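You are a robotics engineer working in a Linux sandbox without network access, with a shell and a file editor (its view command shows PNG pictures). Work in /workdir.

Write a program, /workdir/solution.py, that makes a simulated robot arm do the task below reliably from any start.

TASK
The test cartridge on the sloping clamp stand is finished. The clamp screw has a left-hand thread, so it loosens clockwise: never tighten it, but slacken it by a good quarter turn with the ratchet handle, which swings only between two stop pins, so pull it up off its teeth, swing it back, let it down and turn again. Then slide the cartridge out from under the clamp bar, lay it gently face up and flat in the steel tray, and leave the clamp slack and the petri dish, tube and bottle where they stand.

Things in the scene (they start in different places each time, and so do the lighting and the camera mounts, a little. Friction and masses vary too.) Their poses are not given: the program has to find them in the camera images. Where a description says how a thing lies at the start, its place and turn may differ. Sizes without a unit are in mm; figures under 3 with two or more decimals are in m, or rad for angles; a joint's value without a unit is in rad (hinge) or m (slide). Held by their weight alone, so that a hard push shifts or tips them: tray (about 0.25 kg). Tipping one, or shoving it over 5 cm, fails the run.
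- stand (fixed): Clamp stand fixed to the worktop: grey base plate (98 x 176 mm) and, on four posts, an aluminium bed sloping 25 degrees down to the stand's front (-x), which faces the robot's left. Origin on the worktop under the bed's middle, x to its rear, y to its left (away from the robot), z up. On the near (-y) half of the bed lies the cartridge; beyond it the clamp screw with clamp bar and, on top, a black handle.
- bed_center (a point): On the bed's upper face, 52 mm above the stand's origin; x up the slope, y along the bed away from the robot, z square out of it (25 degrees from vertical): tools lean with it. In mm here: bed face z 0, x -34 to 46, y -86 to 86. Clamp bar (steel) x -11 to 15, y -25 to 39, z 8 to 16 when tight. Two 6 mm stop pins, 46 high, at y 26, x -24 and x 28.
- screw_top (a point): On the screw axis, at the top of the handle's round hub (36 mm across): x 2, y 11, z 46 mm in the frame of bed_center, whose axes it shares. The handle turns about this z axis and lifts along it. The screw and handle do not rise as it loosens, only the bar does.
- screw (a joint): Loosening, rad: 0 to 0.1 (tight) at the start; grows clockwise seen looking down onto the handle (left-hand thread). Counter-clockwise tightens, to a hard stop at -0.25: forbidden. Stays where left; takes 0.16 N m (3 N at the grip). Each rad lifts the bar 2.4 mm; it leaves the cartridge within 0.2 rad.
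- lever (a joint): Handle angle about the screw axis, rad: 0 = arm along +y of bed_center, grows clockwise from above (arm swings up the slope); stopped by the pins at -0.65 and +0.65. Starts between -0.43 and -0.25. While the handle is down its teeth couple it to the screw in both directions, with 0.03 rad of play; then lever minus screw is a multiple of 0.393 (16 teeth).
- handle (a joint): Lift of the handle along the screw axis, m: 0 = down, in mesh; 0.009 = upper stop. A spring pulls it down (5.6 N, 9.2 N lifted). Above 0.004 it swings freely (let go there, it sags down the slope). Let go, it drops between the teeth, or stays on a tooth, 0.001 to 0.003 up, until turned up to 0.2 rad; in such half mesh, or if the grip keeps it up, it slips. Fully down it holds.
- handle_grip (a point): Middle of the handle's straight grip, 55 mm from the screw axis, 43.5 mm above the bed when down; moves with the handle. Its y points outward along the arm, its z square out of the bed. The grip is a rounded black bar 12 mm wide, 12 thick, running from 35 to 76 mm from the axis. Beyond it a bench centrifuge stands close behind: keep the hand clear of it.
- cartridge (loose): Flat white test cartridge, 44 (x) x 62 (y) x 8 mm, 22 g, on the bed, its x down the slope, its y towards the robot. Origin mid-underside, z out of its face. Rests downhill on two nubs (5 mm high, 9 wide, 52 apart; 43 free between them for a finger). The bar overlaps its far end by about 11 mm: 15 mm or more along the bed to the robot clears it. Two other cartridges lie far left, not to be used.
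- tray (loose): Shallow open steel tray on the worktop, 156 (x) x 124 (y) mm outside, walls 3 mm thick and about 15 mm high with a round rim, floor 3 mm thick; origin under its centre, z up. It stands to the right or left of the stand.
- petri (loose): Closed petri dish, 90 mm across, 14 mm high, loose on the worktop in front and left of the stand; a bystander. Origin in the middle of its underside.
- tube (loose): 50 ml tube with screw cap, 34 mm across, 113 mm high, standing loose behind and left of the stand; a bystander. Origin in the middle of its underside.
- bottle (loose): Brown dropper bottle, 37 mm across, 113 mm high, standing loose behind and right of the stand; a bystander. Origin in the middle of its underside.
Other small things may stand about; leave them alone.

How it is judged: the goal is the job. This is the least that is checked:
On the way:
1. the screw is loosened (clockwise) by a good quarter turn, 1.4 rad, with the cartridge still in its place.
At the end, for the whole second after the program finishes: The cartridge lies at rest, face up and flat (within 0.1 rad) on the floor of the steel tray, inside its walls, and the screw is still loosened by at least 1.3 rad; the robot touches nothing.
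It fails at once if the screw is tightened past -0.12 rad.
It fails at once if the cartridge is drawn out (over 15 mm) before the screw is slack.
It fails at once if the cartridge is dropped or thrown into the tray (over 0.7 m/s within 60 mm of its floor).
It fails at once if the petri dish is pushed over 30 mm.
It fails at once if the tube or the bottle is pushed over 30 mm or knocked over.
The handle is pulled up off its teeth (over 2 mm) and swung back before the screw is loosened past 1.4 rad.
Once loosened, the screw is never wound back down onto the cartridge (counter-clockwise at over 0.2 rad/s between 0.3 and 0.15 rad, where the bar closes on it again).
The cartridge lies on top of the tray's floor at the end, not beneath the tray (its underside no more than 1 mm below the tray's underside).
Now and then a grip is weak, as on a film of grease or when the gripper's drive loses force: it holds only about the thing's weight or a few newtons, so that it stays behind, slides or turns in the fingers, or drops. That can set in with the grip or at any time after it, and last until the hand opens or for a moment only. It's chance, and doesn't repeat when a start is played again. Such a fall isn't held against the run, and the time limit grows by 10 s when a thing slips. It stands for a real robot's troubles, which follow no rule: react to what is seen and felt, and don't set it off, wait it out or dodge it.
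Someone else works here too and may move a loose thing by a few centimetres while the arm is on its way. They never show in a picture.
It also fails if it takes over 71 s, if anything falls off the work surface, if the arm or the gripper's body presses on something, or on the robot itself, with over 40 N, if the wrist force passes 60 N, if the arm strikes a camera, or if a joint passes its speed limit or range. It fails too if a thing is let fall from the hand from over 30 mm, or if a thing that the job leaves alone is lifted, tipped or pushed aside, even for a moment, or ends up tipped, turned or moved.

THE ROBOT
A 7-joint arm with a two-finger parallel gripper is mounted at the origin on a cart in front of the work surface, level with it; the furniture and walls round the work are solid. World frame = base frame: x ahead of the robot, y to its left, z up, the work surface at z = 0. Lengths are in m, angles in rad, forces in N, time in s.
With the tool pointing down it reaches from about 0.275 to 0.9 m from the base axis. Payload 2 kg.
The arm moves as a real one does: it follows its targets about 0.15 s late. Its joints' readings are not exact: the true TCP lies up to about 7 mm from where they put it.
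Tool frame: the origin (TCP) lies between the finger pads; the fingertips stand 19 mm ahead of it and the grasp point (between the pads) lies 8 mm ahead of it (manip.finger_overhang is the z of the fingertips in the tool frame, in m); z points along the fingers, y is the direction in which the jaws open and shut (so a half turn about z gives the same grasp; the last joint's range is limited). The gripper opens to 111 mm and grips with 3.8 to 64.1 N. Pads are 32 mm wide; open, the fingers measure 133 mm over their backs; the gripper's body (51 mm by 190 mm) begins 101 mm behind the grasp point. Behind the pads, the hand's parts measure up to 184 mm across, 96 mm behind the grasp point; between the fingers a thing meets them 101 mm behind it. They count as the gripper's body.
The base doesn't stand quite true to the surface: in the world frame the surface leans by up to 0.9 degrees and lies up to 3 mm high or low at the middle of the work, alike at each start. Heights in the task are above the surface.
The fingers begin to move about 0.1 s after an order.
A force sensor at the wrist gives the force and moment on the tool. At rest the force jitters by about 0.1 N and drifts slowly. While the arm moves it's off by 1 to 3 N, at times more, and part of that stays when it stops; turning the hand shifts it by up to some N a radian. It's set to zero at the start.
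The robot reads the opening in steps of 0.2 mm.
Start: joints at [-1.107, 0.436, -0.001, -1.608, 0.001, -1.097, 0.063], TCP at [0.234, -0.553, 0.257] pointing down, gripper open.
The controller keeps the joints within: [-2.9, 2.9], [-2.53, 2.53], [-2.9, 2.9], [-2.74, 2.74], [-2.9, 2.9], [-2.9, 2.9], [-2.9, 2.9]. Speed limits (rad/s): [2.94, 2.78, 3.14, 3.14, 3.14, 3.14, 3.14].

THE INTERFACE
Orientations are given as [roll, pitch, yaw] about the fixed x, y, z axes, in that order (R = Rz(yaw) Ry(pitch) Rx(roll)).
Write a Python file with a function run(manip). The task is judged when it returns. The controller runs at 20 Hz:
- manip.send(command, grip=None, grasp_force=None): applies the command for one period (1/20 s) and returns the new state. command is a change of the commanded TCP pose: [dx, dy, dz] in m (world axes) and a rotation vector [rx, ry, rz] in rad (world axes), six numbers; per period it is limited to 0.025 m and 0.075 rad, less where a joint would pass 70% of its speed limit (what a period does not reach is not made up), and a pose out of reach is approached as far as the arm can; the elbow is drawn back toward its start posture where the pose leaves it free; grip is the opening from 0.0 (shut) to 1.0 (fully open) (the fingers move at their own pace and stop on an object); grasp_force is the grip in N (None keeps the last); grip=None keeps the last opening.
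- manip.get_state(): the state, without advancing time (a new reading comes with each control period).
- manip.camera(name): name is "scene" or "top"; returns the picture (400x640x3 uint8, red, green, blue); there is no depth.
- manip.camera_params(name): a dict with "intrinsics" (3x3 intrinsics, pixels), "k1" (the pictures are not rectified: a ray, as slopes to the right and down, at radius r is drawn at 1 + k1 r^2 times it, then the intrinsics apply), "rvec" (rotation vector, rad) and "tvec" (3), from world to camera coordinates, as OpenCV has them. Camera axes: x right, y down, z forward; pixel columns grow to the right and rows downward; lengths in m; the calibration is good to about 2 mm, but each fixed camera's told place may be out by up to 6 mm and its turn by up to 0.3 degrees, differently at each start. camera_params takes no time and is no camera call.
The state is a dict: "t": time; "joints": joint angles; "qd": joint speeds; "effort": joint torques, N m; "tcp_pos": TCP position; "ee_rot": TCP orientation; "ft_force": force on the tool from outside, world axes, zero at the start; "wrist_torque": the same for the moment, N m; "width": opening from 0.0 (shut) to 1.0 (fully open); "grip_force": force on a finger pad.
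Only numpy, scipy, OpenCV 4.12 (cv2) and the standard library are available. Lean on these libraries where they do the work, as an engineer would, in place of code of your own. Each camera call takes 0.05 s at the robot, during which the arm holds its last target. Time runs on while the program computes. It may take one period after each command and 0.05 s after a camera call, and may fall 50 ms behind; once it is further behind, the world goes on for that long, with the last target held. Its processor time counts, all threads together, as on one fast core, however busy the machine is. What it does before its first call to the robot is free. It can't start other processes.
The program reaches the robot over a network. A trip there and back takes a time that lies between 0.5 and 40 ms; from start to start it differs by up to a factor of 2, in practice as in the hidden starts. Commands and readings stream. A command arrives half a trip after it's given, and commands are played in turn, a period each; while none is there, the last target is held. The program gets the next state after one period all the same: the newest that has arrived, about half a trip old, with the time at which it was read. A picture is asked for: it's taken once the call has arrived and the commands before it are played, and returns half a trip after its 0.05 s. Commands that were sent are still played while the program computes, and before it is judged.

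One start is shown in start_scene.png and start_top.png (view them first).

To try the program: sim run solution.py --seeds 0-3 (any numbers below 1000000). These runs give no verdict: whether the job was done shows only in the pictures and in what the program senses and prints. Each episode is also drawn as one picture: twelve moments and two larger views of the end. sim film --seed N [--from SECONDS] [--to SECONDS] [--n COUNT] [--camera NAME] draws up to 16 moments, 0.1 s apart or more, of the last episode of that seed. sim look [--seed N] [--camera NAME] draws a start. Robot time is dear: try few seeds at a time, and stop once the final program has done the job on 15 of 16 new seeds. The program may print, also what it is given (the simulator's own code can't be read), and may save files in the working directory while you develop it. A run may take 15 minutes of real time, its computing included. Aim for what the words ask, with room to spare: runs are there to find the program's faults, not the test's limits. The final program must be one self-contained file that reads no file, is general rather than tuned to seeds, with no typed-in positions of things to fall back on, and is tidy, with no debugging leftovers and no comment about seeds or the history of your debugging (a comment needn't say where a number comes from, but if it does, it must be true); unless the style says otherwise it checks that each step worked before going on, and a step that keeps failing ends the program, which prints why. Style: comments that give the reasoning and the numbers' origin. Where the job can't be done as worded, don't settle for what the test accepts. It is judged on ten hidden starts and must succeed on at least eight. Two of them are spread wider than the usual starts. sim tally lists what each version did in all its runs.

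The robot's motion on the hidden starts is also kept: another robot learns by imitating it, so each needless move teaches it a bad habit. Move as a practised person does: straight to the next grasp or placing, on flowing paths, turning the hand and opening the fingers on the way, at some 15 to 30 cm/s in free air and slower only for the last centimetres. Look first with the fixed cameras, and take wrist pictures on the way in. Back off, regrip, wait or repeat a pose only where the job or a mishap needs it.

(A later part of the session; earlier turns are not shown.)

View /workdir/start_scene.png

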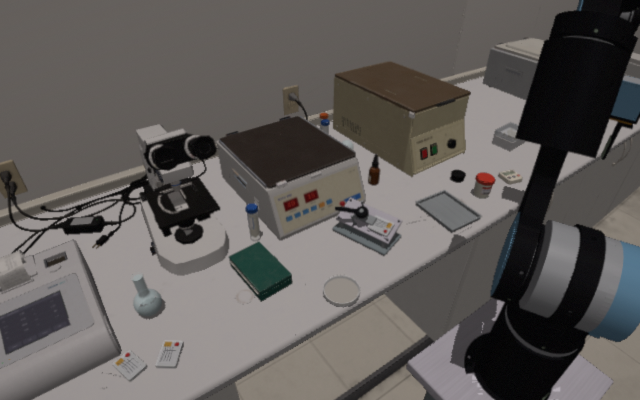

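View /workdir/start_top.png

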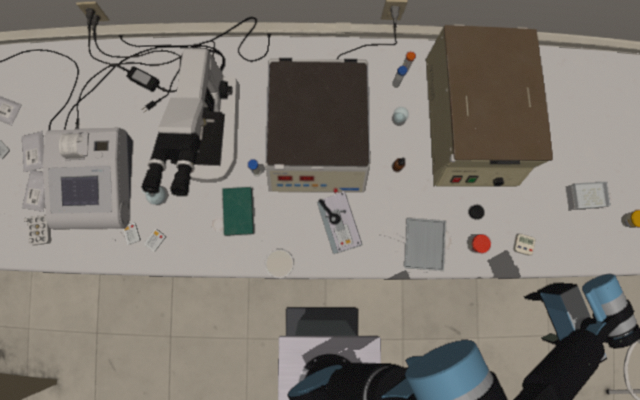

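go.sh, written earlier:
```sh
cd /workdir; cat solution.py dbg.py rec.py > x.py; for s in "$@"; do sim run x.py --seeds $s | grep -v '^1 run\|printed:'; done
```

```bash
cd /workdir && cat -n solution.py | sed -n 1,430p
```

```bash
cd /workdir && cat -n solution.py | sed -n 430,900p
```

```bash
cd /workdir && cat go.sh dbg.py rec.py plot.py; ls data; sim tally
```

```text
     1	"""Slacken the ratchet clamp, draw the cartridge out and lay it in the tray.
     2	
     3	The fixed cameras give every angle well but places only to about a centimetre, so touch does
     4	the rest: closing on the handle finds it sideways, the arc it forces on the hand gives the screw
     5	axis, and a fingertip finds the bed. The screw cannot be seen turning; its travel is counted
     6	from the torque that it takes.
     7	
     8	Positions are those of the grasp point, in m in the world frame, unless marked * MM.
     9	"""
    10	import cv2
    11	import numpy as np
    12	from scipy.ndimage import median_filter
    13	from scipy.optimize import least_squares
    14	from scipy.spatial.transform import Rotation
    15	
    16	MM = 1e-3
    17	DT = 0.05
    18	UP = np.array([0.0, 0.0, 1.0])
    19	
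    20	# ---- The stand, in the frame of bed_center (from the task sheet) ----
    21	SLOPE = np.radians(25)
    22	BED_HEIGHT = 52 * MM
    23	SCREW = np.array([2, 11]) * MM
    24	GRIP_HEIGHT = 43.5 * MM
    25	BAR_WIDTH = 12 * MM
    26	TOOTH = 2 * np.pi / 16
    27	# Landmarks that the sheet does not give, triangulated from pictures of the stand.
    28	CAP = np.array([2, 11, 45]) * MM                  # the bright screw cap in the hub
    29	BOLTS = np.array([[-26, -78, 0], [38, -78, 0], [-26, 78, 0], [38, 78, 0]]) * MM
    30	
    31	# ---- Cartridge and tray ----
    32	CARTRIDGE = np.array([44, 62, 8]) * MM
    33	# The bar ends at y -25 and overlaps it by 11 mm, which puts its middle at y -45.
    34	CLAMPED = np.array([2, -45, 0]) * MM
    35	# Its red dot and orange label, from mid-underside along the bed's axes, measured in pictures.
    36	RED = np.array([-11, -21, 8]) * MM
    37	ORANGE = np.array([9, -21, 8]) * MM
    38	TRAY_SIZE = np.array([156, 124]) * MM
    39	TRAY_WALL = 3 * MM                                # walls and floor
    40	RIM_HEIGHT = 12 * MM                              # where the rim's edges show, just below its top
    41	
    42	# ---- The hand ----
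    43	OPENING = 111 * MM
    44	GRASP_AHEAD = 8 * MM                              # grasp point ahead of the TCP
    45	# The hand always leans back towards the robot about its jaw axis. That keeps its wide body off
    46	# the centrifuge, and the wrist off the microscope's eyepieces, which overhang the bench at wrist
    47	# height. The pads' near corner then is the lowest point: half a pad back, 11 mm ahead.
    48	LEAN = np.radians(15)
    49	LOW_CORNER = np.array([-16, 0, 11]) * MM
    50	SENSOR_BEHIND = 0.222                             # measured: wrist torque per sideways pad force
    51	
    52	# ---- Calibration of this cell, from touching bed and tray in many layouts ----
    53	WORKTOP_HEIGHT = -3 * MM                          # straight ahead of the robot
    54	WORKTOP_RISE = 0.0104                             # per m to the left
    55	ARM_OFFSET = np.array([-4, -5, 0]) * MM           # mean of where things are felt less where seen
    56	
    57	
    58	class Failure(Exception):
    59	    """A step that cannot be made to work; the message says why."""
    60	
    61	
    62	class Slip(Exception):
    63	    """The thing in the fingers is no longer held."""
    64	
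    65	
    66	def unit(v):
    67	    return v / np.linalg.norm(v)
    68	
    69	
    70	def turn(axis, angle):
    71	    return Rotation.from_rotvec(np.asarray(axis) * angle).as_matrix()
    72	
    73	
    74	def rotation_between(start, end):
    75	    return Rotation.from_matrix(end @ start.T).as_rotvec()
    76	
    77	
    78	def wrap(angle, period=2 * np.pi):
    79	    return (angle + period / 2) % period - period / 2
    80	
    81	
    82	def smooth(u):
    83	    u = np.clip(u, 0, 1)
    84	    return u * u * (3 - 2 * u)
    85	
    86	
    87	def level(point, z):
    88	    return np.array([point[0], point[1], z])
    89	
    90	
    91	def over_worktop(point, height):
    92	    return level(point, WORKTOP_HEIGHT + WORKTOP_RISE * point[1] + height)
    93	
    94	
    95	class Bed:
    96	    """The frame of bed_center. At yaw 0 its y axis points straight away from the robot."""
    97	
    98	    def __init__(self, origin, yaw):
    99	        self.origin = np.array(origin, float)
   100	        self.yaw = yaw
   101	        self.R = turn(UP, yaw - np.pi / 2) @ turn([0, 1, 0], -SLOPE)
   102	        self.along, self.normal = self.R[:, 1], self.R[:, 2]
   103	
   104	    def world(self, local):
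   105	        return self.origin + np.asarray(local) @ self.R.T
   106	
   107	    def local(self, point):
   108	        return (point - self.origin) @ self.R
   109	
   110	    def radial(self, lever):
   111	        return self.R @ [np.sin(lever), np.cos(lever), 0]
   112	
   113	    def tangent(self, lever):
   114	        """The way the grip moves when it loosens the screw."""
   115	        return self.R @ [np.cos(lever), -np.sin(lever), 0]
   116	
   117	
   118	# ======================================= Seeing =======================================
   119	
   120	def plane_grid(centre, axes, half_x, half_y, step):
   121	    """World points on a plane; the two indices run along the first two of the axes."""
   122	    a = np.arange(-round(half_x / step), round(half_x / step) + 1) * step
   123	    b = np.arange(-round(half_y / step), round(half_y / step) + 1) * step
   124	    return centre + a[:, None, None] * axes[:, 0] + b[None, :, None] * axes[:, 1]
   125	
   126	
   127	def bench_grid(z, step, yaw=0.0):
   128	    """The strip of worktop that the arm can reach."""
   129	    spare = 0.6 * abs(np.sin(yaw))
   130	    return plane_grid(np.array([0.55, 0.0, z]), turn(UP, yaw), 0.25 + spare, 0.6, step)
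   131	
   132	
   133	class View:
   134	    """One picture with its calibration, balanced so that the lit worktop is white."""
   135	
   136	    def __init__(self, image, params):
   137	        self.K = np.asarray(params["intrinsics"], float)
   138	        self.k1 = params["k1"]
   139	        self.R = Rotation.from_rotvec(np.array(params["rvec"])).as_matrix()
   140	        self.t = np.asarray(params["tvec"], float)
   141	        self.eye = -self.R.T @ self.t
   142	        self.image = image.astype(np.float32)
   143	        # The worktop is the commonest light thing, even with the arm in the picture.
   144	        colours = self.sample(bench_grid(0.0, 0.02)).reshape(-1, 3)
   145	        order = np.argsort(colours.sum(axis=1))
   146	        self.image /= np.median(colours[order[int(0.7 * len(order)):]], axis=0)
   147	
   148	    def project(self, points):
   149	        q = points @ self.R.T + self.t
   150	        x, y = q[..., 0] / q[..., 2], q[..., 1] / q[..., 2]
   151	        bend = 1 + self.k1 * (x * x + y * y)
   152	        return np.stack([self.K[0, 0] * x * bend + self.K[0, 2],
   153	                         self.K[1, 1] * y * bend + self.K[1, 2]], -1)
   154	
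   155	    def sample(self, points):
   156	        """The colours seen at a grid of world points."""
   157	        return cv2.remap(self.image, self.project(points).astype(np.float32), None,
   158	                         cv2.INTER_LINEAR, borderMode=cv2.BORDER_REPLICATE)
   159	
   160	    def onto(self, point, origin, normal=UP):
   161	        """Where the line of sight through a point meets a plane."""
   162	        ray = point - self.eye
   163	        return self.eye + ray * ((origin - self.eye) @ normal) / (ray @ normal)
   164	
   165	
   166	def grey(patch):
   167	    return (patch[..., 0] + patch[..., 1] + patch[..., 2]) / 3
   168	
   169	
   170	def darkness(patch):
   171	    return -grey(patch)
   172	
   173	
   174	def redness(patch):
   175	    r, g, b = cv2.split(patch)
   176	    return (r - g - np.abs(g - b)) / (grey(patch) + 0.1)
   177	
   178	
   179	def orangeness(patch):
   180	    r, g, b = cv2.split(patch)
   181	    return (np.minimum(r, g) - b) / (grey(patch) + 0.1)
   182	
   183	
   184	def colourfulness(patch):
   185	    r, g, b = cv2.split(patch)
   186	    return (np.abs(r - g) + np.abs(g - b)) / (grey(patch) + 0.05)
   187	
   188	
   189	def spots(response, step, size):
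   190	    """Difference of Gaussians: strong where a spot of about this radius stands out."""
   191	    sigma = 0.6 * size / step
   192	    return (cv2.GaussianBlur(response, (0, 0), sigma)
   193	            - cv2.GaussianBlur(response, (0, 0), 2.5 * sigma))
   194	
   195	
   196	def peaks(response, grid, step, size, least):
   197	    """Places where the response is both a spot and itself above least, with their strength."""
   198	    score = spots(np.maximum(response, 0), step, size)
   199	    top = (score == cv2.dilate(score, np.ones((7, 7), np.uint8))) & (score > 0.25 * least)
   200	    top &= response > least
   201	    return list(zip(grid[top], score[top]))
   202	
   203	
   204	def refine_spot(view, point, axes, response, size, reach):
   205	    """The best spot within reach of a predicted place, in the axes' plane, and its strength."""
   206	    step = 0.5 * MM
   207	    half = reach + 2.5 * size
   208	    grid = plane_grid(point, axes, half, half, step)
   209	    score = spots(response(view.sample(grid)), step, size)
   210	    score[np.linalg.norm(grid - point, axis=-1) > reach] = 0
   211	    best = np.unravel_index(np.argmax(score), score.shape)
   212	    weight = np.clip(score - 0.6 * score[best], 0, None)
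   213	    weight[np.linalg.norm(grid - grid[best], axis=-1) > 1.5 * size] = 0
   214	    if weight.sum() <= 0:
   215	        return point, 0.0
   216	    return np.tensordot(weight, grid, 2) / weight.sum(), float(score[best])
   217	
   218	
   219	def find_marks(view):
   220	    """The (red dot, orange label) pairs of all face-up cartridges, the clearest first.
   221	    They are given on a plane midway between the heights of worktop and bed."""
   222	    step = 2 * MM
   223	    grid = bench_grid(0.035, step)
   224	    patch = view.sample(grid)
   225	    # The thresholds are half of what the marks gave in the dullest light met with.
   226	    reds = peaks(redness(patch), grid, step, 4 * MM, 0.14)
   227	    oranges = peaks(orangeness(patch), grid, step, 5 * MM, 0.2)
   228	
   229	    def on_white(point):
   230	        around = view.sample(plane_grid(point, np.eye(3), 16 * MM, 16 * MM, step))
   231	        return np.median(grey(around)) > 0.3 and np.median(colourfulness(around)) < 0.2
   232	
   233	    # They are 20 mm apart, more or less according to how the slope is seen.
   234	    pairs = [(a * b, red, orange) for red, a in reds for orange, b in oranges
   235	             if 12 * MM < np.linalg.norm(red - orange) < 32 * MM and on_white((red + orange) / 2)]
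   236	    return [pair[1:] for pair in sorted(pairs, key=lambda pair: -pair[0])]
   237	
   238	
   239	def hub_response(view, grid, step):
   240	    """Strong at a black ring with a bright middle: the hub (18 mm in radius) and its cap."""
   241	    light = np.minimum(grey(view.sample(grid)), 1.0)
   242	    n = round(26 * MM / step)
   243	    radius = np.hypot(*np.mgrid[-n:n + 1, -n:n + 1]) * step / MM
   244	    middle, ring, outside = radius < 4, (radius > 9) & (radius < 15), (radius > 22) & (radius < 26)
   245	    kernel = 0.5 * middle / middle.sum() + 0.5 * outside / outside.sum() - ring / ring.sum()
   246	    return cv2.filter2D(light, -1, kernel.astype(np.float32))[n:-n, n:-n], grid[n:-n, n:-n]
   247	
   248	
   249	def rough_bed(top, pairs):
   250	    """The stand is the one place where a cartridge's marks lie beside a hub."""
   251	    middle = CLAMPED + (RED + ORANGE) / 2
   252	    candidates = []
   253	    for red, orange in pairs[:10]:
   254	        across = orange - red
   255	        guess = Bed(over_worktop(red, BED_HEIGHT), np.arctan2(across[1], across[0]) + np.pi / 2)
   256	        marks = top.onto((red + orange) / 2, guess.world(middle))
   257	        near = plane_grid(marks + guess.R @ (CAP - middle), np.eye(3), 55 * MM, 55 * MM, 2 * MM)
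   258	        score, places = hub_response(top, near, 2 * MM)
   259	        candidates.append((score.max(), marks, places.reshape(-1, 3)[np.argmax(score)]))
   260	    score, marks, cap = max(candidates, key=lambda c: c[0], default=(0, None, None))
   261	    if score < 0.15:
   262	        raise Failure("no clamp stand with a cartridge is in view")
   263	    seen, model = cap - marks, Bed(np.zeros(3), 0.0).R @ (CAP - middle)
   264	    yaw = wrap(np.arctan2(seen[1], seen[0]) - np.arctan2(model[1], model[0]))
   265	    return Bed(over_worktop(cap - Bed(np.zeros(3), yaw).R @ CAP, BED_HEIGHT), yaw)
   266	
   267	
   268	def fit_bed(view, bed):
   269	    """The bed's place and yaw as this one camera sees them, or None if it cannot tell."""
   270	    # The cameras disagree by up to some 15 mm, so lock on to the orange label first.
   271	    expected = bed.world(CLAMPED + ORANGE)
   272	    label, strength = refine_spot(view, expected, bed.R, orangeness, 5 * MM, 28 * MM)
   273	    if strength < 0.08:
   274	        return None
   275	    bed = Bed(bed.origin + view.onto(label, expected) - expected, bed.yaw)
   276	    landmarks = [(CLAMPED + ORANGE, orangeness, 5 * MM), (CLAMPED + RED, redness, 4 * MM),
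   277	                 (CAP, grey, 5 * MM)] + [(bolt, darkness, 3 * MM) for bolt in BOLTS]
   278	    for reach in (7 * MM, 4 * MM):
   279	        model, pixels = [], []
   280	        for local, response, size in landmarks:
   281	            spot, strength = refine_spot(view, bed.world(local), bed.R, response, size, reach)
   282	            if strength > 0.015:
   283	                model.append(local)
   284	                pixels.append(view.project(spot))
   285	        if len(model) < 4:
   286	            return None
   287	
   288	        def misfit(q):
   289	            points = Bed(over_worktop(q, BED_HEIGHT), q[2]).world(model)
   290	            return (view.project(points) - pixels).ravel()
   291	
   292	        # Cauchy loss, because a shadow or the handle may have spoilt a bolt.
   293	        fit = least_squares(misfit, [*bed.origin[:2], bed.yaw], loss="cauchy", f_scale=0.4,
   294	                            x_scale=[1, 1, 10], max_nfev=12)
   295	        bed = Bed(over_worktop(fit.x, BED_HEIGHT), fit.x[2])
   296	    return bed if np.median(np.abs(fit.fun)) < 0.7 else None
   297	
   298	
   299	def fit_lever(view, bed):
   300	    """The handle's angle: the direction from the screw in which the black bar lies."""
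   301	    angles = np.arange(-0.7, 0.7, 0.005)
   302	    radii = np.arange(38, 72, 2) * MM
   303	    local = np.stack([SCREW[0] + np.outer(np.sin(angles), radii),
   304	                      SCREW[1] + np.outer(np.cos(angles), radii),
   305	                      np.full((len(angles), len(radii)), GRIP_HEIGHT)], -1)
   306	    light = grey(view.sample(bed.world(local))).mean(axis=1)
   307	    darkest = np.argmin(light)
   308	    # Only the core counts, because a shadow beside the bar is nearly as dark.
   309	    weight = np.clip(light[darkest] + 0.15 - light, 0, None)
   310	    weight[np.abs(angles - angles[darkest]) > 0.15] = 0
   311	    return float(weight @ angles / weight.sum())
   312	
   313	
   314	def edge_maps(patch):
   315	    """Edge strength across each grid axis, 0 to 1. It is capped at the contrast of a faint rim,
   316	    so that one strong edge cannot make up for missing ones."""
   317	    light = np.log(grey(patch) + 0.1)
   318	    return [np.minimum(np.abs(cv2.Sobel(light, cv2.CV_32F, *order)) / 8 / 0.04, 1)
   319	            for order in ((0, 1), (1, 0))]
   320	
   321	
   322	def along_sides(maps, size, step):
   323	    """For a tray centred on each grid point, the mean of the maps along each of its sides."""
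   324	    h0, h1 = np.round((size - TRAY_WALL) / 2 / step).astype(int)
   325	    ends, flanks = cv2.blur(maps[0], (2 * h1 - 3, 3)), cv2.blur(maps[1], (3, 2 * h0 - 3))
   326	    return np.array([np.roll(ends, h0, 0), np.roll(ends, -h0, 0),
   327	                     np.roll(flanks, h1, 1), np.roll(flanks, -h1, 1)])
   328	
   329	
   330	def find_tray(top):
   331	    """Search the whole bench for four rim edges round a plain grey floor: (centre, yaw)."""
   332	    step = 4 * MM
   333	    best = 0.0, None, None
   334	    for yaw in np.radians(np.arange(-42, 45, 6)):
   335	        grid = bench_grid(RIM_HEIGHT, step, yaw)
   336	        patch = top.sample(grid)
   337	        edges = edge_maps(patch)
   338	        steel = ((colourfulness(patch) < 0.3) & (grey(patch) > 0.3)).astype(np.float32)
   339	        for size, quarter in ((TRAY_SIZE, 0), (TRAY_SIZE[::-1], np.pi / 2)):
   340	            floor = tuple(int(n) for n in (size[::-1] - 35 * MM) / step)
   341	            score = (along_sides(edges, size, step).prod(axis=0) ** 0.25
   342	                     * (1 - cv2.blur(np.maximum(*edges), floor)) * cv2.blur(steel, floor) ** 2)
   343	            score[(np.abs(grid[..., 0] - 0.55) > 0.18) | (np.abs(grid[..., 1]) > 0.52)] = 0
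   344	            if score.max() > best[0]:
   345	                best = score.max(), grid.reshape(-1, 3)[np.argmax(score)], yaw + quarter
   346	    if best[0] < 0.4:
   347	        raise Failure("no steel tray is in view")
   348	    return top.onto(best[1], over_worktop(best[1], RIM_HEIGHT)), wrap(best[2], np.pi)
   349	
   350	
   351	class Obstacles:
   352	    """How far each place is from the brown bottle and from the tube's blue cap: the loose things
   353	    tall enough to meet the hand's body. Like colours on the instruments do no harm."""
   354	
   355	    STEP = 4 * MM
   356	
   357	    def __init__(self, top):
   358	        grid = bench_grid(0.09, self.STEP)
   359	        r, g, b = cv2.split(cv2.blur(top.sample(grid), (3, 3)))
   360	        # The shaded side of a bright red thing looks brown too.
   361	        by_red = cv2.dilate(((r > 2 * g) & (r > 0.7)).astype(np.uint8), np.ones((13, 13))) > 0
   362	        brown = (r > 1.15 * g) & (g > b) & (r < 0.6) & ~by_red
   363	        blue = (b > 1.5 * r) & (b > 0.5)
   364	        self.corner = (grid[0, 0] + ARM_OFFSET)[:2]
   365	        self.distance = self.STEP * cv2.distanceTransform((~(brown | blue)).astype(np.uint8),
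   366	                                                          cv2.DIST_L2, 3)
   367	
   368	    def clearance(self, points):
   369	        cells = np.round((points[..., :2] - self.corner) / self.STEP).astype(int)
   370	        cells = np.clip(cells, 0, np.array(self.distance.shape) - 1)
   371	        return self.distance[cells[..., 0], cells[..., 1]]
   372	
   373	
   374	class Scene:
   375	    """Where things are, kept in the arm's own coordinates once touch has linked the two."""
   376	
   377	    def __init__(self, views):
   378	        top = views[0]
   379	        pairs = find_marks(top)
   380	        rough = rough_bed(top, pairs)
   381	        fits = [fit_bed(view, rough) for view in views]
   382	        good = [(view, fit) for view, fit in zip(views, fits) if fit is not None]
   383	        if not good:
   384	            raise Failure("the stand's landmarks cannot be made out")
   385	        self.bed = Bed(np.mean([fit.origin for _, fit in good], axis=0) + ARM_OFFSET,
   386	                       np.mean([fit.yaw for _, fit in good]))
   387	        self.lever = np.mean([fit_lever(view, fit) for view, fit in good])
   388	        # Each camera's own idea of the bed's place; the difference from self.bed is its error.
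   389	        self.bed_seen = [(fit or self.bed).origin for fit in fits]
   390	        self.obstacles = Obstacles(top)
   391	        # Look-alikes, such as the spare cartridges, must not be taken for a dropped one.
   392	        self.other_marks = [[orange for _, orange in marks
   393	                             if np.linalg.norm(view.onto(orange, origin) - origin) > 0.09]
   394	                            for view, origin, marks
   395	                            in zip(views, self.bed_seen, (pairs, find_marks(views[1])))]
   396	        centre, self.tray_yaw = find_tray(top)
   397	        self.tray_seen = centre - self.bed_seen[0]       # relative to the bed, so free of that error
   398	        self.track_tray(views)
   399	
   400	    @property
   401	    def tray(self):
   402	        """The middle of the tray's floor."""
   403	        return self.bed.origin + self.tray_seen + (TRAY_WALL - RIM_HEIGHT) * UP
   404	
   405	    def track_tray(self, views):
   406	        """Follow the tray if someone has moved it, from whatever the arm leaves visible of it."""
   407	        step, reach = 3 * MM, 60 * MM
   408	        n = round(reach / step)
   409	        near_home = 1 - 0.12 * np.minimum(np.hypot(*np.mgrid[-n:n + 1, -n:n + 1]) / 5, 1)
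   410	        best = 0.0, None, None
   411	        for twist in np.radians([0, -5, 5, -11, 11, -18, 18]):
   412	            axes = turn(UP, self.tray_yaw + twist)
   413	            shifts = plane_grid(np.zeros(3), axes, *(TRAY_SIZE / 2 + reach + 2 * step), step)
   414	            evidence = visible = 0
   415	            for view, origin in zip(views, self.bed_seen):
   416	                patch = view.sample(origin + self.tray_seen + shifts)
   417	                # The arm is black and blue, with grey bands that closing the mask covers.
   418	                hidden = (grey(patch) < 0.28) | (patch[..., 2] > 1.25 * patch[..., 0])
   419	                hidden = cv2.morphologyEx(hidden.astype(np.uint8), cv2.MORPH_OPEN, np.ones((4, 4)))
   420	                hidden = cv2.morphologyEx(hidden, cv2.MORPH_CLOSE, np.ones((21, 21)))
   421	                clear = 1 - cv2.dilate(hidden, np.ones((7, 7))).astype(np.float32)
   422	                evidence += along_sides([e * clear for e in edge_maps(patch)], TRAY_SIZE, step)
   423	                visible += along_sides([clear, clear], TRAY_SIZE, step)
   424	            i, j = shifts.shape[0] // 2, shifts.shape[1] // 2
   425	            window = np.s_[i - n:i + n + 1, j - n:j + n + 1]
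   426	            # A hidden side counts as middling; the old pose wins unless a new one is clearly better.
   427	            score = ((evidence + 0.04) / (visible + 0.1)).prod(axis=0)[window] ** 0.25
   428	            score *= near_home * (1 - 0.2 * abs(twist))
   429	            if score.max() > best[0]:
   430	                best = score.max(), shifts[window].reshape(-1, 3)[np.argmax(score)], twist
```

```text
   430	                best = score.max(), shifts[window].reshape(-1, 3)[np.argmax(score)], twist
   431	        if best[0] > 0.5:
   432	            self.tray_seen = self.tray_seen + best[1]
   433	            self.tray_yaw += best[2]
   434	
   435	    def find_cartridge(self, views):
   436	        """The cartridge's (mid-underside, axes), if a camera shows it face up, else None.
   437	        The axes are those of the bed when it is clamped: y away from its marks, z out of its face."""
   438	        for view, origin, others in zip(views, self.bed_seen, self.other_marks):
   439	            bed = Bed(origin, self.bed.yaw)
   440	            for red, orange in find_marks(view):
   441	                if any(np.linalg.norm(orange - other) < 15 * MM for other in others):
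   442	                    continue
   443	                face = bed.world([0, 0, CARTRIDGE[2]])
   444	                x, y, _ = bed.local(view.onto((red + orange) / 2, face, bed.normal))
   445	                if -40 * MM < x < 46 * MM and -115 * MM < y < 0:
   446	                    axes = bed.R
   447	                else:
   448	                    face, axes = over_worktop(red, TRAY_WALL + CARTRIDGE[2]), np.eye(3)
   449	                normal = axes[:, 2]
   450	                red, orange = (refine_spot(view, view.onto(spot, face, normal), axes, response,
   451	                                           4.5 * MM, 4 * MM)[0]
   452	                               for spot, response in ((red, redness), (orange, orangeness)))
   453	                across = unit(orange - red)
   454	                axes = np.column_stack([across, np.cross(normal, across), normal])
   455	                middle = (red + orange) / 2 - axes @ (RED + ORANGE) / 2
   456	                return middle + self.bed.origin - origin, axes
   457	        return None
   458	
   459	    def in_tray(self, middle, axes):
   460	        """Whether all four corners are inside the walls, so that it can only lie on the floor."""
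   461	        signs = np.array([[1, 1, 0], [1, -1, 0], [-1, 1, 0], [-1, -1, 0]])
   462	        corners = middle + (signs * CARTRIDGE / 2) @ axes.T
   463	        inside = (corners - self.tray) @ turn(UP, self.tray_yaw)
   464	        return bool(np.all(np.abs(inside[..., :2]) < TRAY_SIZE / 2 - TRAY_WALL - 1 * MM))
   465	
   466	
   467	# ======================================= Moving =======================================
   468	
   469	def hand_pose(ahead, normal, lean=LEAN):
   470	    """The hand over a plane, leaning back from `ahead`, with its jaws shutting across that."""
   471	    jaw = np.cross(ahead, normal)
   472	    return turn(jaw, lean) @ np.column_stack([ahead, jaw, -normal])
   473	
   474	
   475	def body_underside(pos, R):
   476	    """Points on the face of the hand's body (51 x 190 mm) that is 96 mm behind the grasp point."""
   477	    return plane_grid(pos - 96 * MM * R[:, 2], R, 25 * MM, 95 * MM, 5 * MM)
   478	
   479	
   480	def rounded(points):
   481	    """A dense path through the points, with the corners rounded off."""
   482	    u = np.linspace(0, 1, 24)[:, None]
   483	    pieces, last = [], points[0]
   484	    for a, b, c in zip(points, points[1:], points[2:]):
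   485	        cut = 0.5 * min(np.linalg.norm(a - b), np.linalg.norm(c - b))
   486	        enter, leave = b + cut * unit(a - b), b + cut * unit(c - b)
   487	        pieces += [last + u * (enter - last),
   488	                   (1 - u) ** 2 * enter + 2 * u * (1 - u) * b + u ** 2 * leave]
   489	        last = leave
   490	    path = np.vstack(pieces + [last + u * (points[-1] - last)])
   491	    return path[np.r_[True, np.linalg.norm(np.diff(path, axis=0), axis=1) > 1e-7]]
   492	
   493	
   494	class Arm:
   495	    """Keeps the commanded pose (goal, goal_R) and the latest readings."""
   496	
   497	    # Hard contact builds some 3 N for each mm/s before the lagging arm can be stopped.
   498	    TOUCH_SPEED = 6 * MM
   499	
   500	    def __init__(self, manip):
   501	        self.manip = manip
   502	        self.forces, self.torques = [], []
   503	        self._read(manip.get_state())
   504	        self.goal, self.goal_R = self.pos.copy(), self.R.copy()
   505	
   506	    def _read(self, state):
   507	        self.R = Rotation.from_euler("xyz", state["ee_rot"]).as_matrix()
   508	        self.pos = state["tcp_pos"] + GRASP_AHEAD * self.R[:, 2]
   509	        self.width = state["width"] * OPENING
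   510	        self.pad_force = state["grip_force"]
   511	        self.joint_speed = np.abs(state["qd"]).max()
   512	        self.forces.append(np.array(state["ft_force"]))
   513	        self.torques.append(np.array(state["wrist_torque"]))
   514	
   515	    def force(self, periods=2):
   516	        return np.mean(self.forces[-periods:], axis=0)
   517	
   518	    def earlier(self, readings):
   519	        """The mean of 0.1 to 0.4 s ago. The sensor's offset creeps with the hand's pose,
   520	        so a contact is judged against this and not against zero."""
   521	        return np.mean(readings[-8:-2] or readings, axis=0)
   522	
   523	    def bumped(self):
   524	        """A jump in force about twice the largest measured in free motion."""
   525	        return np.linalg.norm(self.force(1) - self.earlier(self.forces)) > 12
   526	
   527	    @property
   528	    def corner(self):
   529	        return self.pos + self.R @ LOW_CORNER
   530	
   531	    def look(self):
   532	        return [View(self.manip.camera(name), self.manip.camera_params(name))
   533	                for name in ("top", "scene")]
   534	
   535	    def step(self, pos=None, R=None, width=None, squeeze=None):
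   536	        pos = self.goal if pos is None else pos
   537	        R = self.goal_R if R is None else R
   538	        shift = pos - self.goal - GRASP_AHEAD * (R[:, 2] - self.goal_R[:, 2])
   539	        command = np.r_[shift, rotation_between(self.goal_R, R)]
   540	        self.goal, self.goal_R = np.array(pos), R
   541	        self._read(self.manip.send(command, grip=None if width is None else width / OPENING,
   542	                                   grasp_force=squeeze))
   543	
   544	    def hold(self, periods, width=None, squeeze=None):
   545	        for _ in range(periods):
   546	            self.step(width=width, squeeze=squeeze)
   547	
   548	    def settle(self):
   549	        """Come to rest. If the controller has dropped part of a command, go on from the real pose."""
   550	        self.hold(3)
   551	        if (np.linalg.norm(self.pos - self.goal) > 5 * MM
   552	                or np.linalg.norm(rotation_between(self.R, self.goal_R)) > 0.025):
   553	            self.hold(3)
   554	            self.goal, self.goal_R = self.pos.copy(), self.R.copy()
   555	
   556	    def halt(self, back_off=np.zeros(3)):
   557	        """Take back what the arm has not yet done; it trails its goal by 0.15 s."""
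   558	        target = self.pos + back_off
   559	        while (gap := np.linalg.norm(target - self.goal)) > 1e-6:
   560	            self.step(self.goal + (target - self.goal) * min(1, 20 * MM / gap))
   561	
   562	    def glide(self, points, R=None, speed=0.28, first=0.0, last=0.0, turning=(0.0, 1.0),
   563	              width=None, width_from=0.0, stop=None):
   564	        """One flowing move through the points, entered and left at the speeds first and last.
   565	        The hand turns to R, and from width_from on the jaws go to width (shares of the way).
   566	        Returns False if stop() cut it short."""
   567	        path = rounded([self.goal, *points])
   568	        ds = np.linalg.norm(np.diff(path, axis=0), axis=1)
   569	        s = np.r_[0, np.cumsum(ds)]
   570	        start_R = self.goal_R
   571	        spin = np.zeros(3) if R is None else rotation_between(start_R, R)
   572	        turned = smooth((s / s[-1] - turning[0]) / (turning[1] - turning[0]))
   573	        heading = np.diff(path, axis=0) / ds[:, None]
   574	        bend = np.r_[0, 2 * np.linalg.norm(np.diff(heading, axis=0), axis=1) / (ds[1:] + ds[:-1]), 0]
   575	        twist = np.linalg.norm(spin) * np.gradient(turned, s)
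   576	        # At most 0.8 m/s^2 in bends and 1.1 rad/s; braking is gentler than speeding up.
   577	        v = np.minimum(speed, np.minimum(np.sqrt(0.8 / (bend + 1e-6)), 1.1 / (twist + 1e-6)))
   578	        v[0], v[-1] = first, last
   579	        for i in range(len(ds)):
   580	            v[i + 1] = min(v[i + 1], np.sqrt(v[i] ** 2 + 2 * 0.5 * ds[i]))
   581	        for i in reversed(range(len(ds))):
   582	            v[i] = min(v[i], np.sqrt(v[i + 1] ** 2 + 2 * 0.3 * ds[i]))
   583	        times = np.r_[0, np.cumsum(2 * ds / (v[1:] + v[:-1]))]
   584	        t, pace = 0.0, 1.0
   585	        while t < times[-1]:
   586	            # The controller drops whatever would take a joint past some 2 rad/s, so ease up first.
   587	            pace += 0.5 * (np.clip(1 - (self.joint_speed - 1.0) / 1.8, 0.4, 1) - pace)
   588	            t += pace * DT
   589	            self.step(np.array([np.interp(t, times, axis) for axis in path.T]),
   590	                      turn(spin, np.interp(t, times, turned)) @ start_R,
   591	                      width if np.interp(t, times, s) >= width_from * s[-1] else None)
   592	            if stop is not None and stop():
   593	                return False
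   594	        return True
   595	
   596	    def touched(self, normal):
   597	        return (self.force(1) - self.earlier(self.forces)) @ normal > 3.5
   598	
   599	    def sink(self, normal, reach, until):
   600	        """Sink slowly against a surface's normal. Returns whether until() came true within reach."""
   601	        for _ in range(int(reach / (self.TOUCH_SPEED * DT))):
   602	            if until():
   603	                return True
   604	            self.step(self.goal - normal * self.TOUCH_SPEED * DT)
   605	        return False
   606	
   607	    def ease_off(self, normal, gap):
   608	        """After a touch: stop pressing, and stand this far above where the touch was felt."""
   609	        self.step(self.goal + normal * ((self.pos - self.goal) @ normal + gap))
   610	
   611	
   612	# ===================================== The ratchet =====================================
   613	
   614	class Ratchet:
   615	    """Works the handle, held rigidly: the hand's angle leads and its place yields to the force."""
   616	
   617	    # The pads cover 42 to 74 mm from the axis: on the grip (35 to 76), outside the pins (33).
   618	    RADIUS = 58 * MM
   619	    SQUEEZE = 50
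   620	    LIFT = 7.5 * MM          # well above the 4 mm that frees it, short of the stop at 9
   621	    # Measured: the teeth are springy, and in a stroke the screw trails the handle by this much.
   622	    WIND_UP = 0.16
   623	    LOADED = 0.08            # N m; half the screw's torque
   624	    # Two strokes, two teeth apart, leave the screw at 0.58 + 3 * TOOTH - WIND_UP = 1.6 rad, clear
   625	    # of the pin at 0.65. Had a tooth been jumped it would be at 1.2; ENOUGH tells the two apart.
   626	    # The first stroke is no longer than it takes to bring the second gap back within reach.
   627	    FIRST_END, LAST_END, ENOUGH = 0.33, 0.58, 1.5
   628	
   629	    def __init__(self, arm, bed, lever):
   630	        self.arm, self.bed = arm, bed
   631	        self.lever = self.start_lever = lever
   632	        self.centre = bed.world([*SCREW, GRIP_HEIGHT - 2 * MM])      # bar well into the pads
   633	        self.radius = self.RADIUS
   634	        # On a stand turned towards the robot the slope already leans the hand back. The full lean
   635	        # on top of that would bend the wrist the other way and fold the elbow to its limit.
   636	        self.lean = np.clip(LEAN - 0.3 * bed.yaw, np.radians(6), LEAN)
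   637	        # On a stand turned the other way the slope tips the low end of the hand's body towards the
   638	        # centrifuge. Rolling the hand round the rounded bar, towards upright, takes it away.
   639	        self.roll = np.clip(0.1 - 0.5 * bed.yaw, 0, np.radians(20))
   640	        self.lift = 0.0
   641	        self.zero_force = self.zero_torque = None
   642	        self.arc = []            # (lever, x, y on the bed) since the present grip was taken
   643	        self.history = []        # (lever, torque about the screw, lift), all along
   644	        self.unloaded = []       # (lever, torque) while the handle was known to be free
   645	
   646	    def pose(self):
   647	        radial = self.bed.radial(self.lever)
   648	        return (self.centre + self.radius * radial + self.lift * self.bed.normal,
   649	                turn(radial, self.roll) @ hand_pose(radial, self.bed.normal, self.lean))
   650	
   651	    def angle(self):
   652	        """The lever's angle, from the hand's measured one."""
   653	        jaw = self.arm.R[:, 1] @ self.bed.R
   654	        return np.arctan2(-jaw[1], jaw[0])
   655	
   656	    def load(self, periods=2):
   657	        """The handle's force on the hand: (in the plane of its swing, along the screw)."""
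   658	        force = self.arm.force(periods) - self.zero_force
   659	        axial = force @ self.bed.normal
   660	        return force - axial * self.bed.normal, axial
   661	
   662	    def torque(self):
   663	        """Torque against loosening. It is taken about the line from the screw to the sensor,
   664	        which the lean brings nearly onto the screw's axis, so the noisy force is not needed."""
   665	        line = self.radius * self.bed.radial(self.angle()) - SENSOR_BEHIND * self.arm.R[:, 2]
   666	        return (self.arm.torques[-1] - self.zero_torque) @ unit(line)
   667	
   668	    def torque_offset(self, lever):
   669	        """The sensor's offset grows evenly as the hand turns."""
   670	        angles, torques = np.array(self.unloaded).T
   671	        if np.ptp(angles) < 0.3:
   672	            return np.mean(torques)
   673	        return np.polyval(np.polyfit(angles, torques, 1), lever)
   674	
   675	    def screw(self):
   676	        """How far the screw is loosened: the handle's travel while it carried the screw's torque."""
   677	        levers, torques, lifts = np.array(self.history).T
   678	        torques = median_filter(torques - self.torque_offset(levers), 3)
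   679	        # At first the torque is low although the screw turns, but the teeth are known to be in
   680	        # mesh then: lever minus screw is one tooth.
   681	        first = np.argmax(levers > self.start_lever + 0.35)
   682	        turned, loaded = levers[first] + TOOTH - self.WIND_UP, True
   683	        for step, torque, lift in zip(np.diff(levers[first:]), torques[first + 1:], lifts[first + 1:]):
   684	            was_loaded, loaded = loaded, torque > self.LOADED + (-0.02 if loaded else 0.02)
   685	            if loaded:
   686	                # When the load is first felt, half of the wind-up is still to come.
   687	                turned += step - (0 if was_loaded else self.WIND_UP / 2)
   688	            elif was_loaded and lift == 0:
   689	                turned -= 0.07      # a tooth was jumped; measured: the screw stops this much sooner
   690	            elif torque < -self.LOADED:
   691	                turned += min(step, 0)
   692	        return turned
   693	
   694	    def follow(self, press=None):
   695	        """One period along the arc, giving way to side forces. With press (N) the height is
   696	        regulated too. The gains are what the arm's lag allows: it is stiffer along the tool."""
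   697	        arm = self.arm
   698	        side, axial = self.load()
   699	        self.centre = self.centre + 0.7 * MM * DT * side
   700	        if press is not None:
   701	            self.centre = self.centre + 0.22 * MM * DT * (axial - press) * self.bed.normal
   702	        arm.step(*self.pose())
   703	        self.arc.append((self.angle(), *self.bed.local(arm.pos)[:2]))
   704	        self.history.append((self.angle(), self.torque(), self.lift))
   705	        if arm.pad_force < 0.4 * self.SQUEEZE or arm.width < BAR_WIDTH - 3 * MM:
   706	            raise Slip("the grip on the handle gave way")
   707	
   708	    def sweep(self, target):
   709	        """Levers for a smooth swing at 0.6 rad/s on average."""
   710	        start, periods = self.lever, int(abs(target - self.lever) / 0.6 / DT) + 3
   711	        return [start + (target - start) * smooth(i / periods) for i in range(1, periods + 1)]
   712	
   713	    def fit_arc(self):
   714	        """The circle that the handle made the hand follow: (axis on the bed, radius)."""
   715	        levers, x, y = np.array(self.arc).T
   716	        one, zero = np.ones_like(x), np.zeros_like(x)
   717	        model = np.vstack([np.c_[one, zero, np.sin(levers)], np.c_[zero, one, np.cos(levers)]])
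   718	        fit = np.linalg.lstsq(model, np.r_[x, y], rcond=None)[0]
   719	        return fit[:2], fit[2]
   720	
   721	    def take_hold(self, doubt):
   722	        """Straddle the grip, whose place is known to within doubt, and close on it.
   723	
   724	        3 N turn the screw, so the jaws must not drag the handle to their middle. The hand stands
   725	        to the clockwise side, so that the first pad to touch can only loosen, and once that pad
   726	        is felt the hand moves over while the other closes."""
   727	        arm, tangent = self.arm, self.bed.tangent(self.lever)
   728	        self.lift, self.arc = 0.0, []
   729	        pos, R = self.pose()
   730	        width = BAR_WIDTH + 4 * doubt + 8 * MM
   731	        beside = pos + doubt * tangent
   732	        if np.linalg.norm(beside - arm.goal) > 0.05:
   733	            # Bowing the path away from the base, and turning early, gives the elbow time to swing
   734	            # out to the side that has room.
   735	            above = beside - 0.09 * R[:, 2]
   736	            midway = (arm.goal + above) / 2
   737	            arrived = arm.glide([midway + 0.1 * unit(level(midway, 0)), above, beside], R,
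   738	                                turning=(0, 0.5), width=width, stop=arm.bumped)
   739	        else:
   740	            arm.hold(4, width)
   741	            arrived = arm.glide([beside], R, speed=0.05, stop=arm.bumped)
   742	        if not arrived:
   743	            arm.halt(-10 * MM * R[:, 2])
   744	            raise Failure("the hand struck something on its way to the handle")
   745	        arm.settle()
   746	        while arm.pad_force < 0.08 and width > 2 * MM:
   747	            width -= 2 * MM
   748	            arm.step(width=width, squeeze=10)
   749	        if arm.width < BAR_WIDTH - 3 * MM:
   750	            raise Slip("the jaws closed on nothing at the handle")
   751	        self.zero_force = arm.earlier(arm.forces)
   752	        if self.zero_torque is None:
   753	            self.zero_torque = arm.earlier(arm.torques)
   754	            self.unloaded += [(self.lever, 0.0)] * 5
   755	        # The torque about the pads' width tells which of them touched; it took about 0.5 mm.
   756	        side = 1 if (arm.torques[-1] - arm.earlier(arm.torques)) @ R[:, 0] > -0.03 else -1
   757	        gap = max(0.0, (arm.width - BAR_WIDTH) / 2 + 0.5 * MM)
   758	        self.centre = self.centre + ((arm.pos - pos) @ tangent - side * gap) * tangent
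   759	        # The fingers run on for 0.13 s and take the handle some 3 mm along: follow it there.
   760	        self.lever += 0.05 if side > 0 else 0.0
   761	        start, start_R = arm.goal, arm.goal_R
   762	        pos, R = self.pose()
   763	        periods = max(3, int(gap / (1.5 * MM)))
   764	        for u in np.arange(1, periods + 1) / periods:
   765	            arm.step(start + u * (pos - start), turn(rotation_between(start_R, R), u) @ start_R,
   766	                     width + u * (BAR_WIDTH - width))
   767	        arm.hold(4, 0.0, self.SQUEEZE)
   768	        if abs(arm.width - BAR_WIDTH) > 3 * MM:
   769	            raise Slip("the jaws did not close on the handle")
   770	
   771	    def stroke(self, end):
   772	        """Turn clockwise, bearing down a little so that the grip cannot hold it out of mesh."""
   773	        for self.lever in self.sweep(end) + [end] * 2:
   774	            self.follow(press=3)
   775	            if np.linalg.norm(self.load()[0]) > 22:
   776	                # Something is in the way, a pin or the centrifuge: this stroke ends here.
   777	                self.lever = self.angle() - 0.02
   778	                self.follow()
   779	                break
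   780	        if np.ptp([lever for lever, _, _ in self.arc]) > 0.5:
   781	            radius = self.fit_arc()[1]
   782	            self.centre = self.centre - (radius - self.radius) * self.bed.radial(self.lever)
   783	            self.radius = radius
   784	
   785	    def change_height(self, lift):
   786	        start = self.lift
   787	        for u in np.arange(1, 9) / 8:
   788	            self.lift = start + smooth(u) * (lift - start)
   789	            self.follow()
   790	
   791	    def next_gap(self):
   792	        """The lever angle of the nearest gap in the teeth from which one more stroke will do,
   793	        or failing that of the farthest one between the pins."""
   794	        screw = self.screw()
   795	        gaps = screw - TOOTH * np.arange(12)
   796	        gaps = gaps[(gaps < self.lever - 0.3) & (gaps > -self.LAST_END - 0.07)]       # the teeth give
   797	        if not len(gaps):
   798	            raise Failure("the handle has too little room to swing")
   799	        will_do = screw + self.LAST_END - self.WIND_UP - gaps > self.ENOUGH + 0.03
   800	        return max(gaps[will_do][0] if will_do.any() else gaps[-1], -self.LAST_END)
   801	
   802	    def swing_back(self):
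   803	        """Pull the handle off its teeth, swing it back and seat it in a gap between them."""
   804	        self.change_height(self.LIFT)
   805	        for _ in range(3):
   806	            self.follow()
   807	        # Held this high the spring pulls with 8.6 N; below 5.6 N the handle is still down.
   808	        if -self.load(3)[1] < 5.6:
   809	            raise Slip("the handle stayed down")
   810	        self.unloaded += [sample[:2] for sample in self.history[-3:]]
   811	        gap = self.next_gap()
   812	        for self.lever in self.sweep(gap) + [gap]:
   813	            self.follow()
   814	            # Should it drop, the swing would wind the screw down again.
   815	            lever, torque, _ = self.history[-1]
   816	            if -self.load(3)[1] < 3.5 or torque - self.torque_offset(lever) < -self.LOADED:
   817	                raise Slip("the handle dropped on the way back")
   818	            self.unloaded.append((lever, torque))
   819	        self.change_height(0.8 * MM)
   820	        # It is seated when it carries the spring's pull itself and pushes back.
   821	        for _ in range(30):
   822	            if self.load()[1] > 1:
   823	                self.centre, self.lift = self.centre + self.lift * self.bed.normal, 0.0
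   824	                return
   825	            self.follow(press=6)
   826	        raise Slip("the handle did not seat")
   827	
   828	    def loosen(self):
   829	        """Returns the screw axis as felt, in the bed's x and y."""
   830	        doubt, holding, slips, strokes = 9 * MM, False, 0, 0
   831	        while True:
   832	            try:
   833	                if not holding:
   834	                    self.take_hold(doubt)
   835	                    holding, doubt = True, 4 * MM
   836	                end = self.LAST_END if strokes else self.FIRST_END
   837	                if self.lever < end - 0.1:
   838	                    self.stroke(end)
   839	                    strokes += 1
   840	                if self.screw() > self.ENOUGH:
   841	                    return self.fit_arc()[0]
   842	                if strokes >= 5:
   843	                    raise Failure("five strokes have not slackened the screw")
   844	                self.swing_back()
   845	            except Slip as slip:
   846	                slips += 1
   847	                if slips > 3:
   848	                    raise Failure(f"{slip}, again and again") from None
   849	                print(f"{slip}: taking a new grip")
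   850	                # Stop the swing where the hand is, a period's turn at a time.
   851	                stop_at, holding = self.angle(), False
   852	                while abs(stop_at - self.lever) > 1e-6:
   853	                    self.lever += np.clip(stop_at - self.lever, -0.07, 0.07)
   854	                    self.arm.step(*self.pose())
   855	
   856	
   857	# ==================================== The cartridge ====================================
   858	
   859	# The pads' low corner goes to the cartridge's middle, so that the rest of the leaning pad grips
   860	# round its centre of mass, passes over the far nub, and can travel 20 mm before the near one.
   861	CORNER_ON_CARTRIDGE = -1.5 * MM
   862	CORNER_GAP = 1.0 * MM        # fingertips above the surface while they grip
   863	CARRY_HEIGHT = 0.14          # the underside clears the 113 mm bottle and tube
   864	
   865	
   866	def holds_cartridge(arm):
   867	    return arm.width > CARTRIDGE[0] - 5 * MM
   868	
   869	
   870	def close_on_cartridge(arm, via, corner, ahead, normal, doubt, span=CARTRIDGE[0]):
   871	    """Come down astride the cartridge, feel for what it lies on (within doubt) and close.
   872	    Returns the height of that surface above the one expected."""
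   873	    width = span + 14 * MM
   874	    R = hand_pose(ahead, normal)
   875	    above = corner + doubt * normal - R @ LOW_CORNER
   876	    if not arm.glide([*via, above + 0.05 * normal, above], R, last=arm.TOUCH_SPEED,
   877	                     turning=(0.12, 0.8), width=width, width_from=0.1, stop=arm.bumped):
   878	        arm.halt(10 * MM * normal)
   879	        raise Slip("the fingers struck something on the way to the cartridge")
   880	    # The open pads' own sensor is free of the wrist's noise, and so speaks first.
   881	    if not arm.sink(normal, 2 * doubt + 8 * MM, lambda: arm.pad_force > 0.3 or arm.touched(normal)):
   882	        raise Slip("nothing was felt under the fingers")
   883	    height = (arm.corner - corner) @ normal
   884	    arm.ease_off(normal, CORNER_GAP)
   885	    arm.hold(2)
   886	    # 15 N is ample for 22 g, and still lets it settle flat when it is set down.
   887	    arm.hold(5, 0.0, 15)
   888	    if abs(arm.width - span) > 4 * MM:
   889	        raise Slip("the jaws did not close on the cartridge")
   890	    if arm.pad_force < 8:
   891	        raise Slip("the grip on the cartridge is weak")
   892	    return height
   893	
   894	
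   895	def pick_from_bed(arm, scene, via, middle, axes, doubt):
   896	    """Grip the cartridge on the bed. Returns the waypoints that draw it clear of the bar."""
   897	    bed = scene.bed
   898	    # A little uphill, so that closing lifts it off the nubs instead of crushing it against them.
   899	    x, y, _ = bed.local(middle + axes @ [1 * MM, CORNER_ON_CARTRIDGE, 0])
   900	    if x < 8 * MM:
```

```text
cd /workdir; cat solution.py dbg.py rec.py > x.py; for s in "$@"; do sim run x.py --seeds $s | grep -v '^1 run\|printed:'; done

def _wrap(cls,name,post):
    f=getattr(cls,name) if cls else globals()[name]
    def g(*a,**k):
        r=f(*a,**k)
        s=post(r,*a)
        if s: print('%5.2f %s %s'%(ARM[0].manip.get_state()['t'],name,s))
        return r
    setattr(cls,name,g) if cls else globals().__setitem__(name,g)
ARM=[]
_r=lambda v:np.round(np.asarray(v)*1e3,1)
_wrap(Arm,'__init__',lambda r,a,m:ARM.append(a))
_wrap(Scene,'__init__',lambda r,s,v:NOTES.update(o=s.bed.origin,yaw=s.bed.yaw,scene=dict(bed_seen=s.bed_seen,tray_seen=s.tray_seen,tray_yaw=s.tray_yaw)) or 'bed %s yaw %.1f lever %.2f top-scene %s'%(_r(s.bed.origin),np.degrees(s.bed.yaw),s.lever,_r(s.bed_seen[0]-s.bed_seen[1])))
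_wrap(Scene,'track_tray',lambda r,s,v:'%s %.0f'%(_r(s.tray_seen+s.bed_seen[0]),np.degrees(s.tray_yaw)))
_wrap(Ratchet,'take_hold',lambda r,s,d:'lever %.2f centre %s'%(s.lever,_r(s.bed.local(s.centre))))
_wrap(Ratchet,'stroke',lambda r,s,e:NOTES.update(hist=s.history,unl=s.unloaded) or 'lever %.2f screw %.2f endM %.2f arc %s r %.1f'%(s.lever,s.screw(),s.history[-1][1],_r(s.fit_arc()[0]-SCREW),s.radius*1e3))
_wrap(None,'close_on_cartridge',lambda r,*a:'height %.1f at %s'%(r*1e3,_r(a[0].corner)))
_wrap(Arm,'sink',lambda r,a,*b:'%s corner %s'%(r,_r(a.corner)))
_wrap(Scene,'in_tray',lambda r,s,m,ax:'%s %s'%(r,_r((m-s.tray)@turn(UP,s.tray_yaw))))
_wrap(Ratchet,'next_gap',lambda r,s:'%.2f screw %.2f'%(r,s.screw()))
_wrap(None,'plan_placing',lambda r,s:NOTES.update(end=r[0]))
_wrap(Arm,'ease_off',lambda r,a,n,g:'end' in NOTES and 'vs planned %s'%_r(a.pos-NOTES['end']))

import pickle
class Rec:
    def __init__(s,m): s.m=m; s.log=[]; s.pics=[]; s.finger_overhang=m.finger_overhang; s.cmd=np.zeros(3)
    def send(s,c,grip=None,grasp_force=None):
        st=s.m.send(c,grip=grip,grasp_force=grasp_force); s.log.append(dict(st,c=np.array(c),grip=grip,gf=grasp_force)); return st
    def get_state(s): return s.m.get_state()
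    def camera(s,n):
        im=s.m.camera(n); s.pics.append((s.m.get_state(),n,im,s.m.camera_params(n))); return im
    def camera_params(s,n): return s.m.camera_params(n)
_run=run
NOTES={}
def run(manip):
    r=Rec(manip)
    try: _run(r)
    finally:
        import glob
        n=len(glob.glob('/workdir/data/run_*.pkl'))
        pickle.dump((r.log,r.pics,NOTES),open('/workdir/data/run_%03d.pkl'%n,'wb')); print('log',n)
import sys,pickle
from vision import *
def plot(t,series,fn='z.png',W=1800,H=230):
    out=[]
    for name,ys in series:
        im=np.full((H,W,3),255,np.uint8);ys=np.atleast_2d(ys);lo,hi=np.nanmin(ys),np.nanmax(ys)+1e-9
        X=(50+(t-t[0])/(t[-1]-t[0])*(W-60));Yf=lambda y:H-12-(y-lo)/(hi-lo)*(H-24)
        st=10**np.floor(np.log10(hi-lo));st=st/5 if (hi-lo)/st<2 else st/2 if (hi-lo)/st<5 else st
        for v in np.arange(np.ceil(lo/st),hi/st)*st:
            cv2.line(im,(50,int(Yf(v))),(W,int(Yf(v))),(215,215,215));cv2.putText(im,'%.3g'%v,(2,int(Yf(v))+4),0,.4,(0,0,0))
        for s in range(int(t[0])+1,int(t[-1])+1):
            x=int(np.interp(s,t,X));cv2.line(im,(x,0),(x,H),(215,215,215));cv2.putText(im,str(s),(x,H-2),0,.4,(0,0,0))
        for y,c in zip(ys,[(200,0,0),(0,150,0),(0,0,220),(0,0,0),(200,0,200),(0,180,180),(200,200,0)]): cv2.polylines(im,[np.c_[X,Yf(y)].astype(np.int32)],False,c,1,cv2.LINE_AA)
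        cv2.putText(im,name,(60,16),0,.55,(0,0,0));im[-1]=0;out.append(im)
    cv2.imwrite(fn,np.vstack(out))
if __name__=='__main__':
    log,pics,N=pickle.load(open('data/run_%03d.pkl'%int(sys.argv[1]),'rb'))
    log=[s for s in log if float(sys.argv[2])<=s['t']<=float(sys.argv[3])]
    bed=Bed(N['o'],N['yaw']);t=np.array([s['t'] for s in log])
    R=Rotation.from_euler('xyz',[s['ee_rot'] for s in log]).as_matrix();j=R[:,:,1]@bed.R;a=np.arctan2(-j[:,1],j[:,0])
    P=np.array([s['tcp_pos'] for s in log])+.008*R[:,:,2];F=np.array([s['ft_force'] for s in log]);T=np.array([s['wrist_torque'] for s in log])
    rad=np.array([bed.radial(x) for x in a]);F0=F[0];T0=T[0]
    ax=.222*R[:,:,2]-.058*rad;ax/=-np.linalg.norm(ax,axis=1)[:,None]
    plot(t,[('angle',a),('height',bed.local(P)[:,2]*1e3),('M',[((T-T0)*ax).sum(1)]),('F rad(b) tan(g) ax(r)',[((F-F0)*rad).sum(1),((F-F0)*R[:,:,1]).sum(1),(F-F0)@bed.normal]),('joints',np.array([s['joints'] for s in log]).T)])
cap_00.pkl
cap_01.pkl
cap_02.pkl
cap_03.pkl
cap_04.pkl
cap_05.pkl
cap_06.pkl
cap_07.pkl
cap_08.pkl
cap_09.pkl
cap_10.pkl
cap_11.pkl
cap_12.pkl
cap_13.pkl
cap_14.pkl
cap_15.pkl
run_000.pkl
run_001.pkl
run_002.pkl
run_003.pkl
run_004.pkl
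run_005.pkl
run_006.pkl
run_007.pkl
run_008.pkl
run_009.pkl
run_010.pkl
run_011.pkl
run_012.pkl
run_013.pkl
run_014.pkl
run_015.pkl
run_016.pkl
run_017.pkl
run_018.pkl
run_019.pkl
run_020.pkl
versions 1-2: 18 runs
version 3, x.py: 1 runs, on seeds 0; peak wrist force 19 N, highest fall 0 mm, largest shift of a thing to be left alone 0 mm
version 4, x.py: 1 runs, on seeds 0; peak wrist force 53 N, highest fall 0 mm, largest shift of a thing to be left alone 0 mm
version 5, x.py: 1 runs, on seeds 0; peak wrist force 10 N, highest fall 0 mm, largest shift of a thing to be left alone 0 mm
version 6, x.py: 1 runs, on seeds 0; peak wrist force 20 N, highest fall 0 mm, largest shift of a thing to be left alone 0 mm
version 7, x.py: 8 runs, on seeds 1-4,6-7,11,13; peak wrist force 20 N, highest fall 0 mm, largest shift of a thing to be left alone 0 mm
version 8, x.py: 3 runs, on seeds 0,3,9; peak wrist force 22 N, highest fall 0 mm, largest shift of a thing to be left alone 0 mm
version 9, x.py: 1 runs, on seeds 5; peak wrist force 16 N, highest fall 101 mm, largest shift of a thing to be left alone 0 mm
version 10, x.py: 1 runs, on seeds 8; peak wrist force 14 N, highest fall 0 mm, largest shift of a thing to be left alone 0 mm
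version 11, x.py: 1 runs, on seeds 8; peak wrist force 15 N, highest fall 0 mm, largest shift of a thing to be left alone 0 mm
version 12, x.py: 1 runs, on seeds 13; peak wrist force 14 N, highest fall 1 mm, largest shift of a thing to be left alone 0 mm
version 13, x.py: 1 runs, on seeds 9; peak wrist force 14 N, highest fall 87 mm, largest shift of a thing to be left alone 0 mm
version 14, x.py: 1 runs, on seeds 7; peak wrist force 12 N, highest fall 0 mm, largest shift of a thing to be left alone 0 mm
The program as it stands hasn't run.
```

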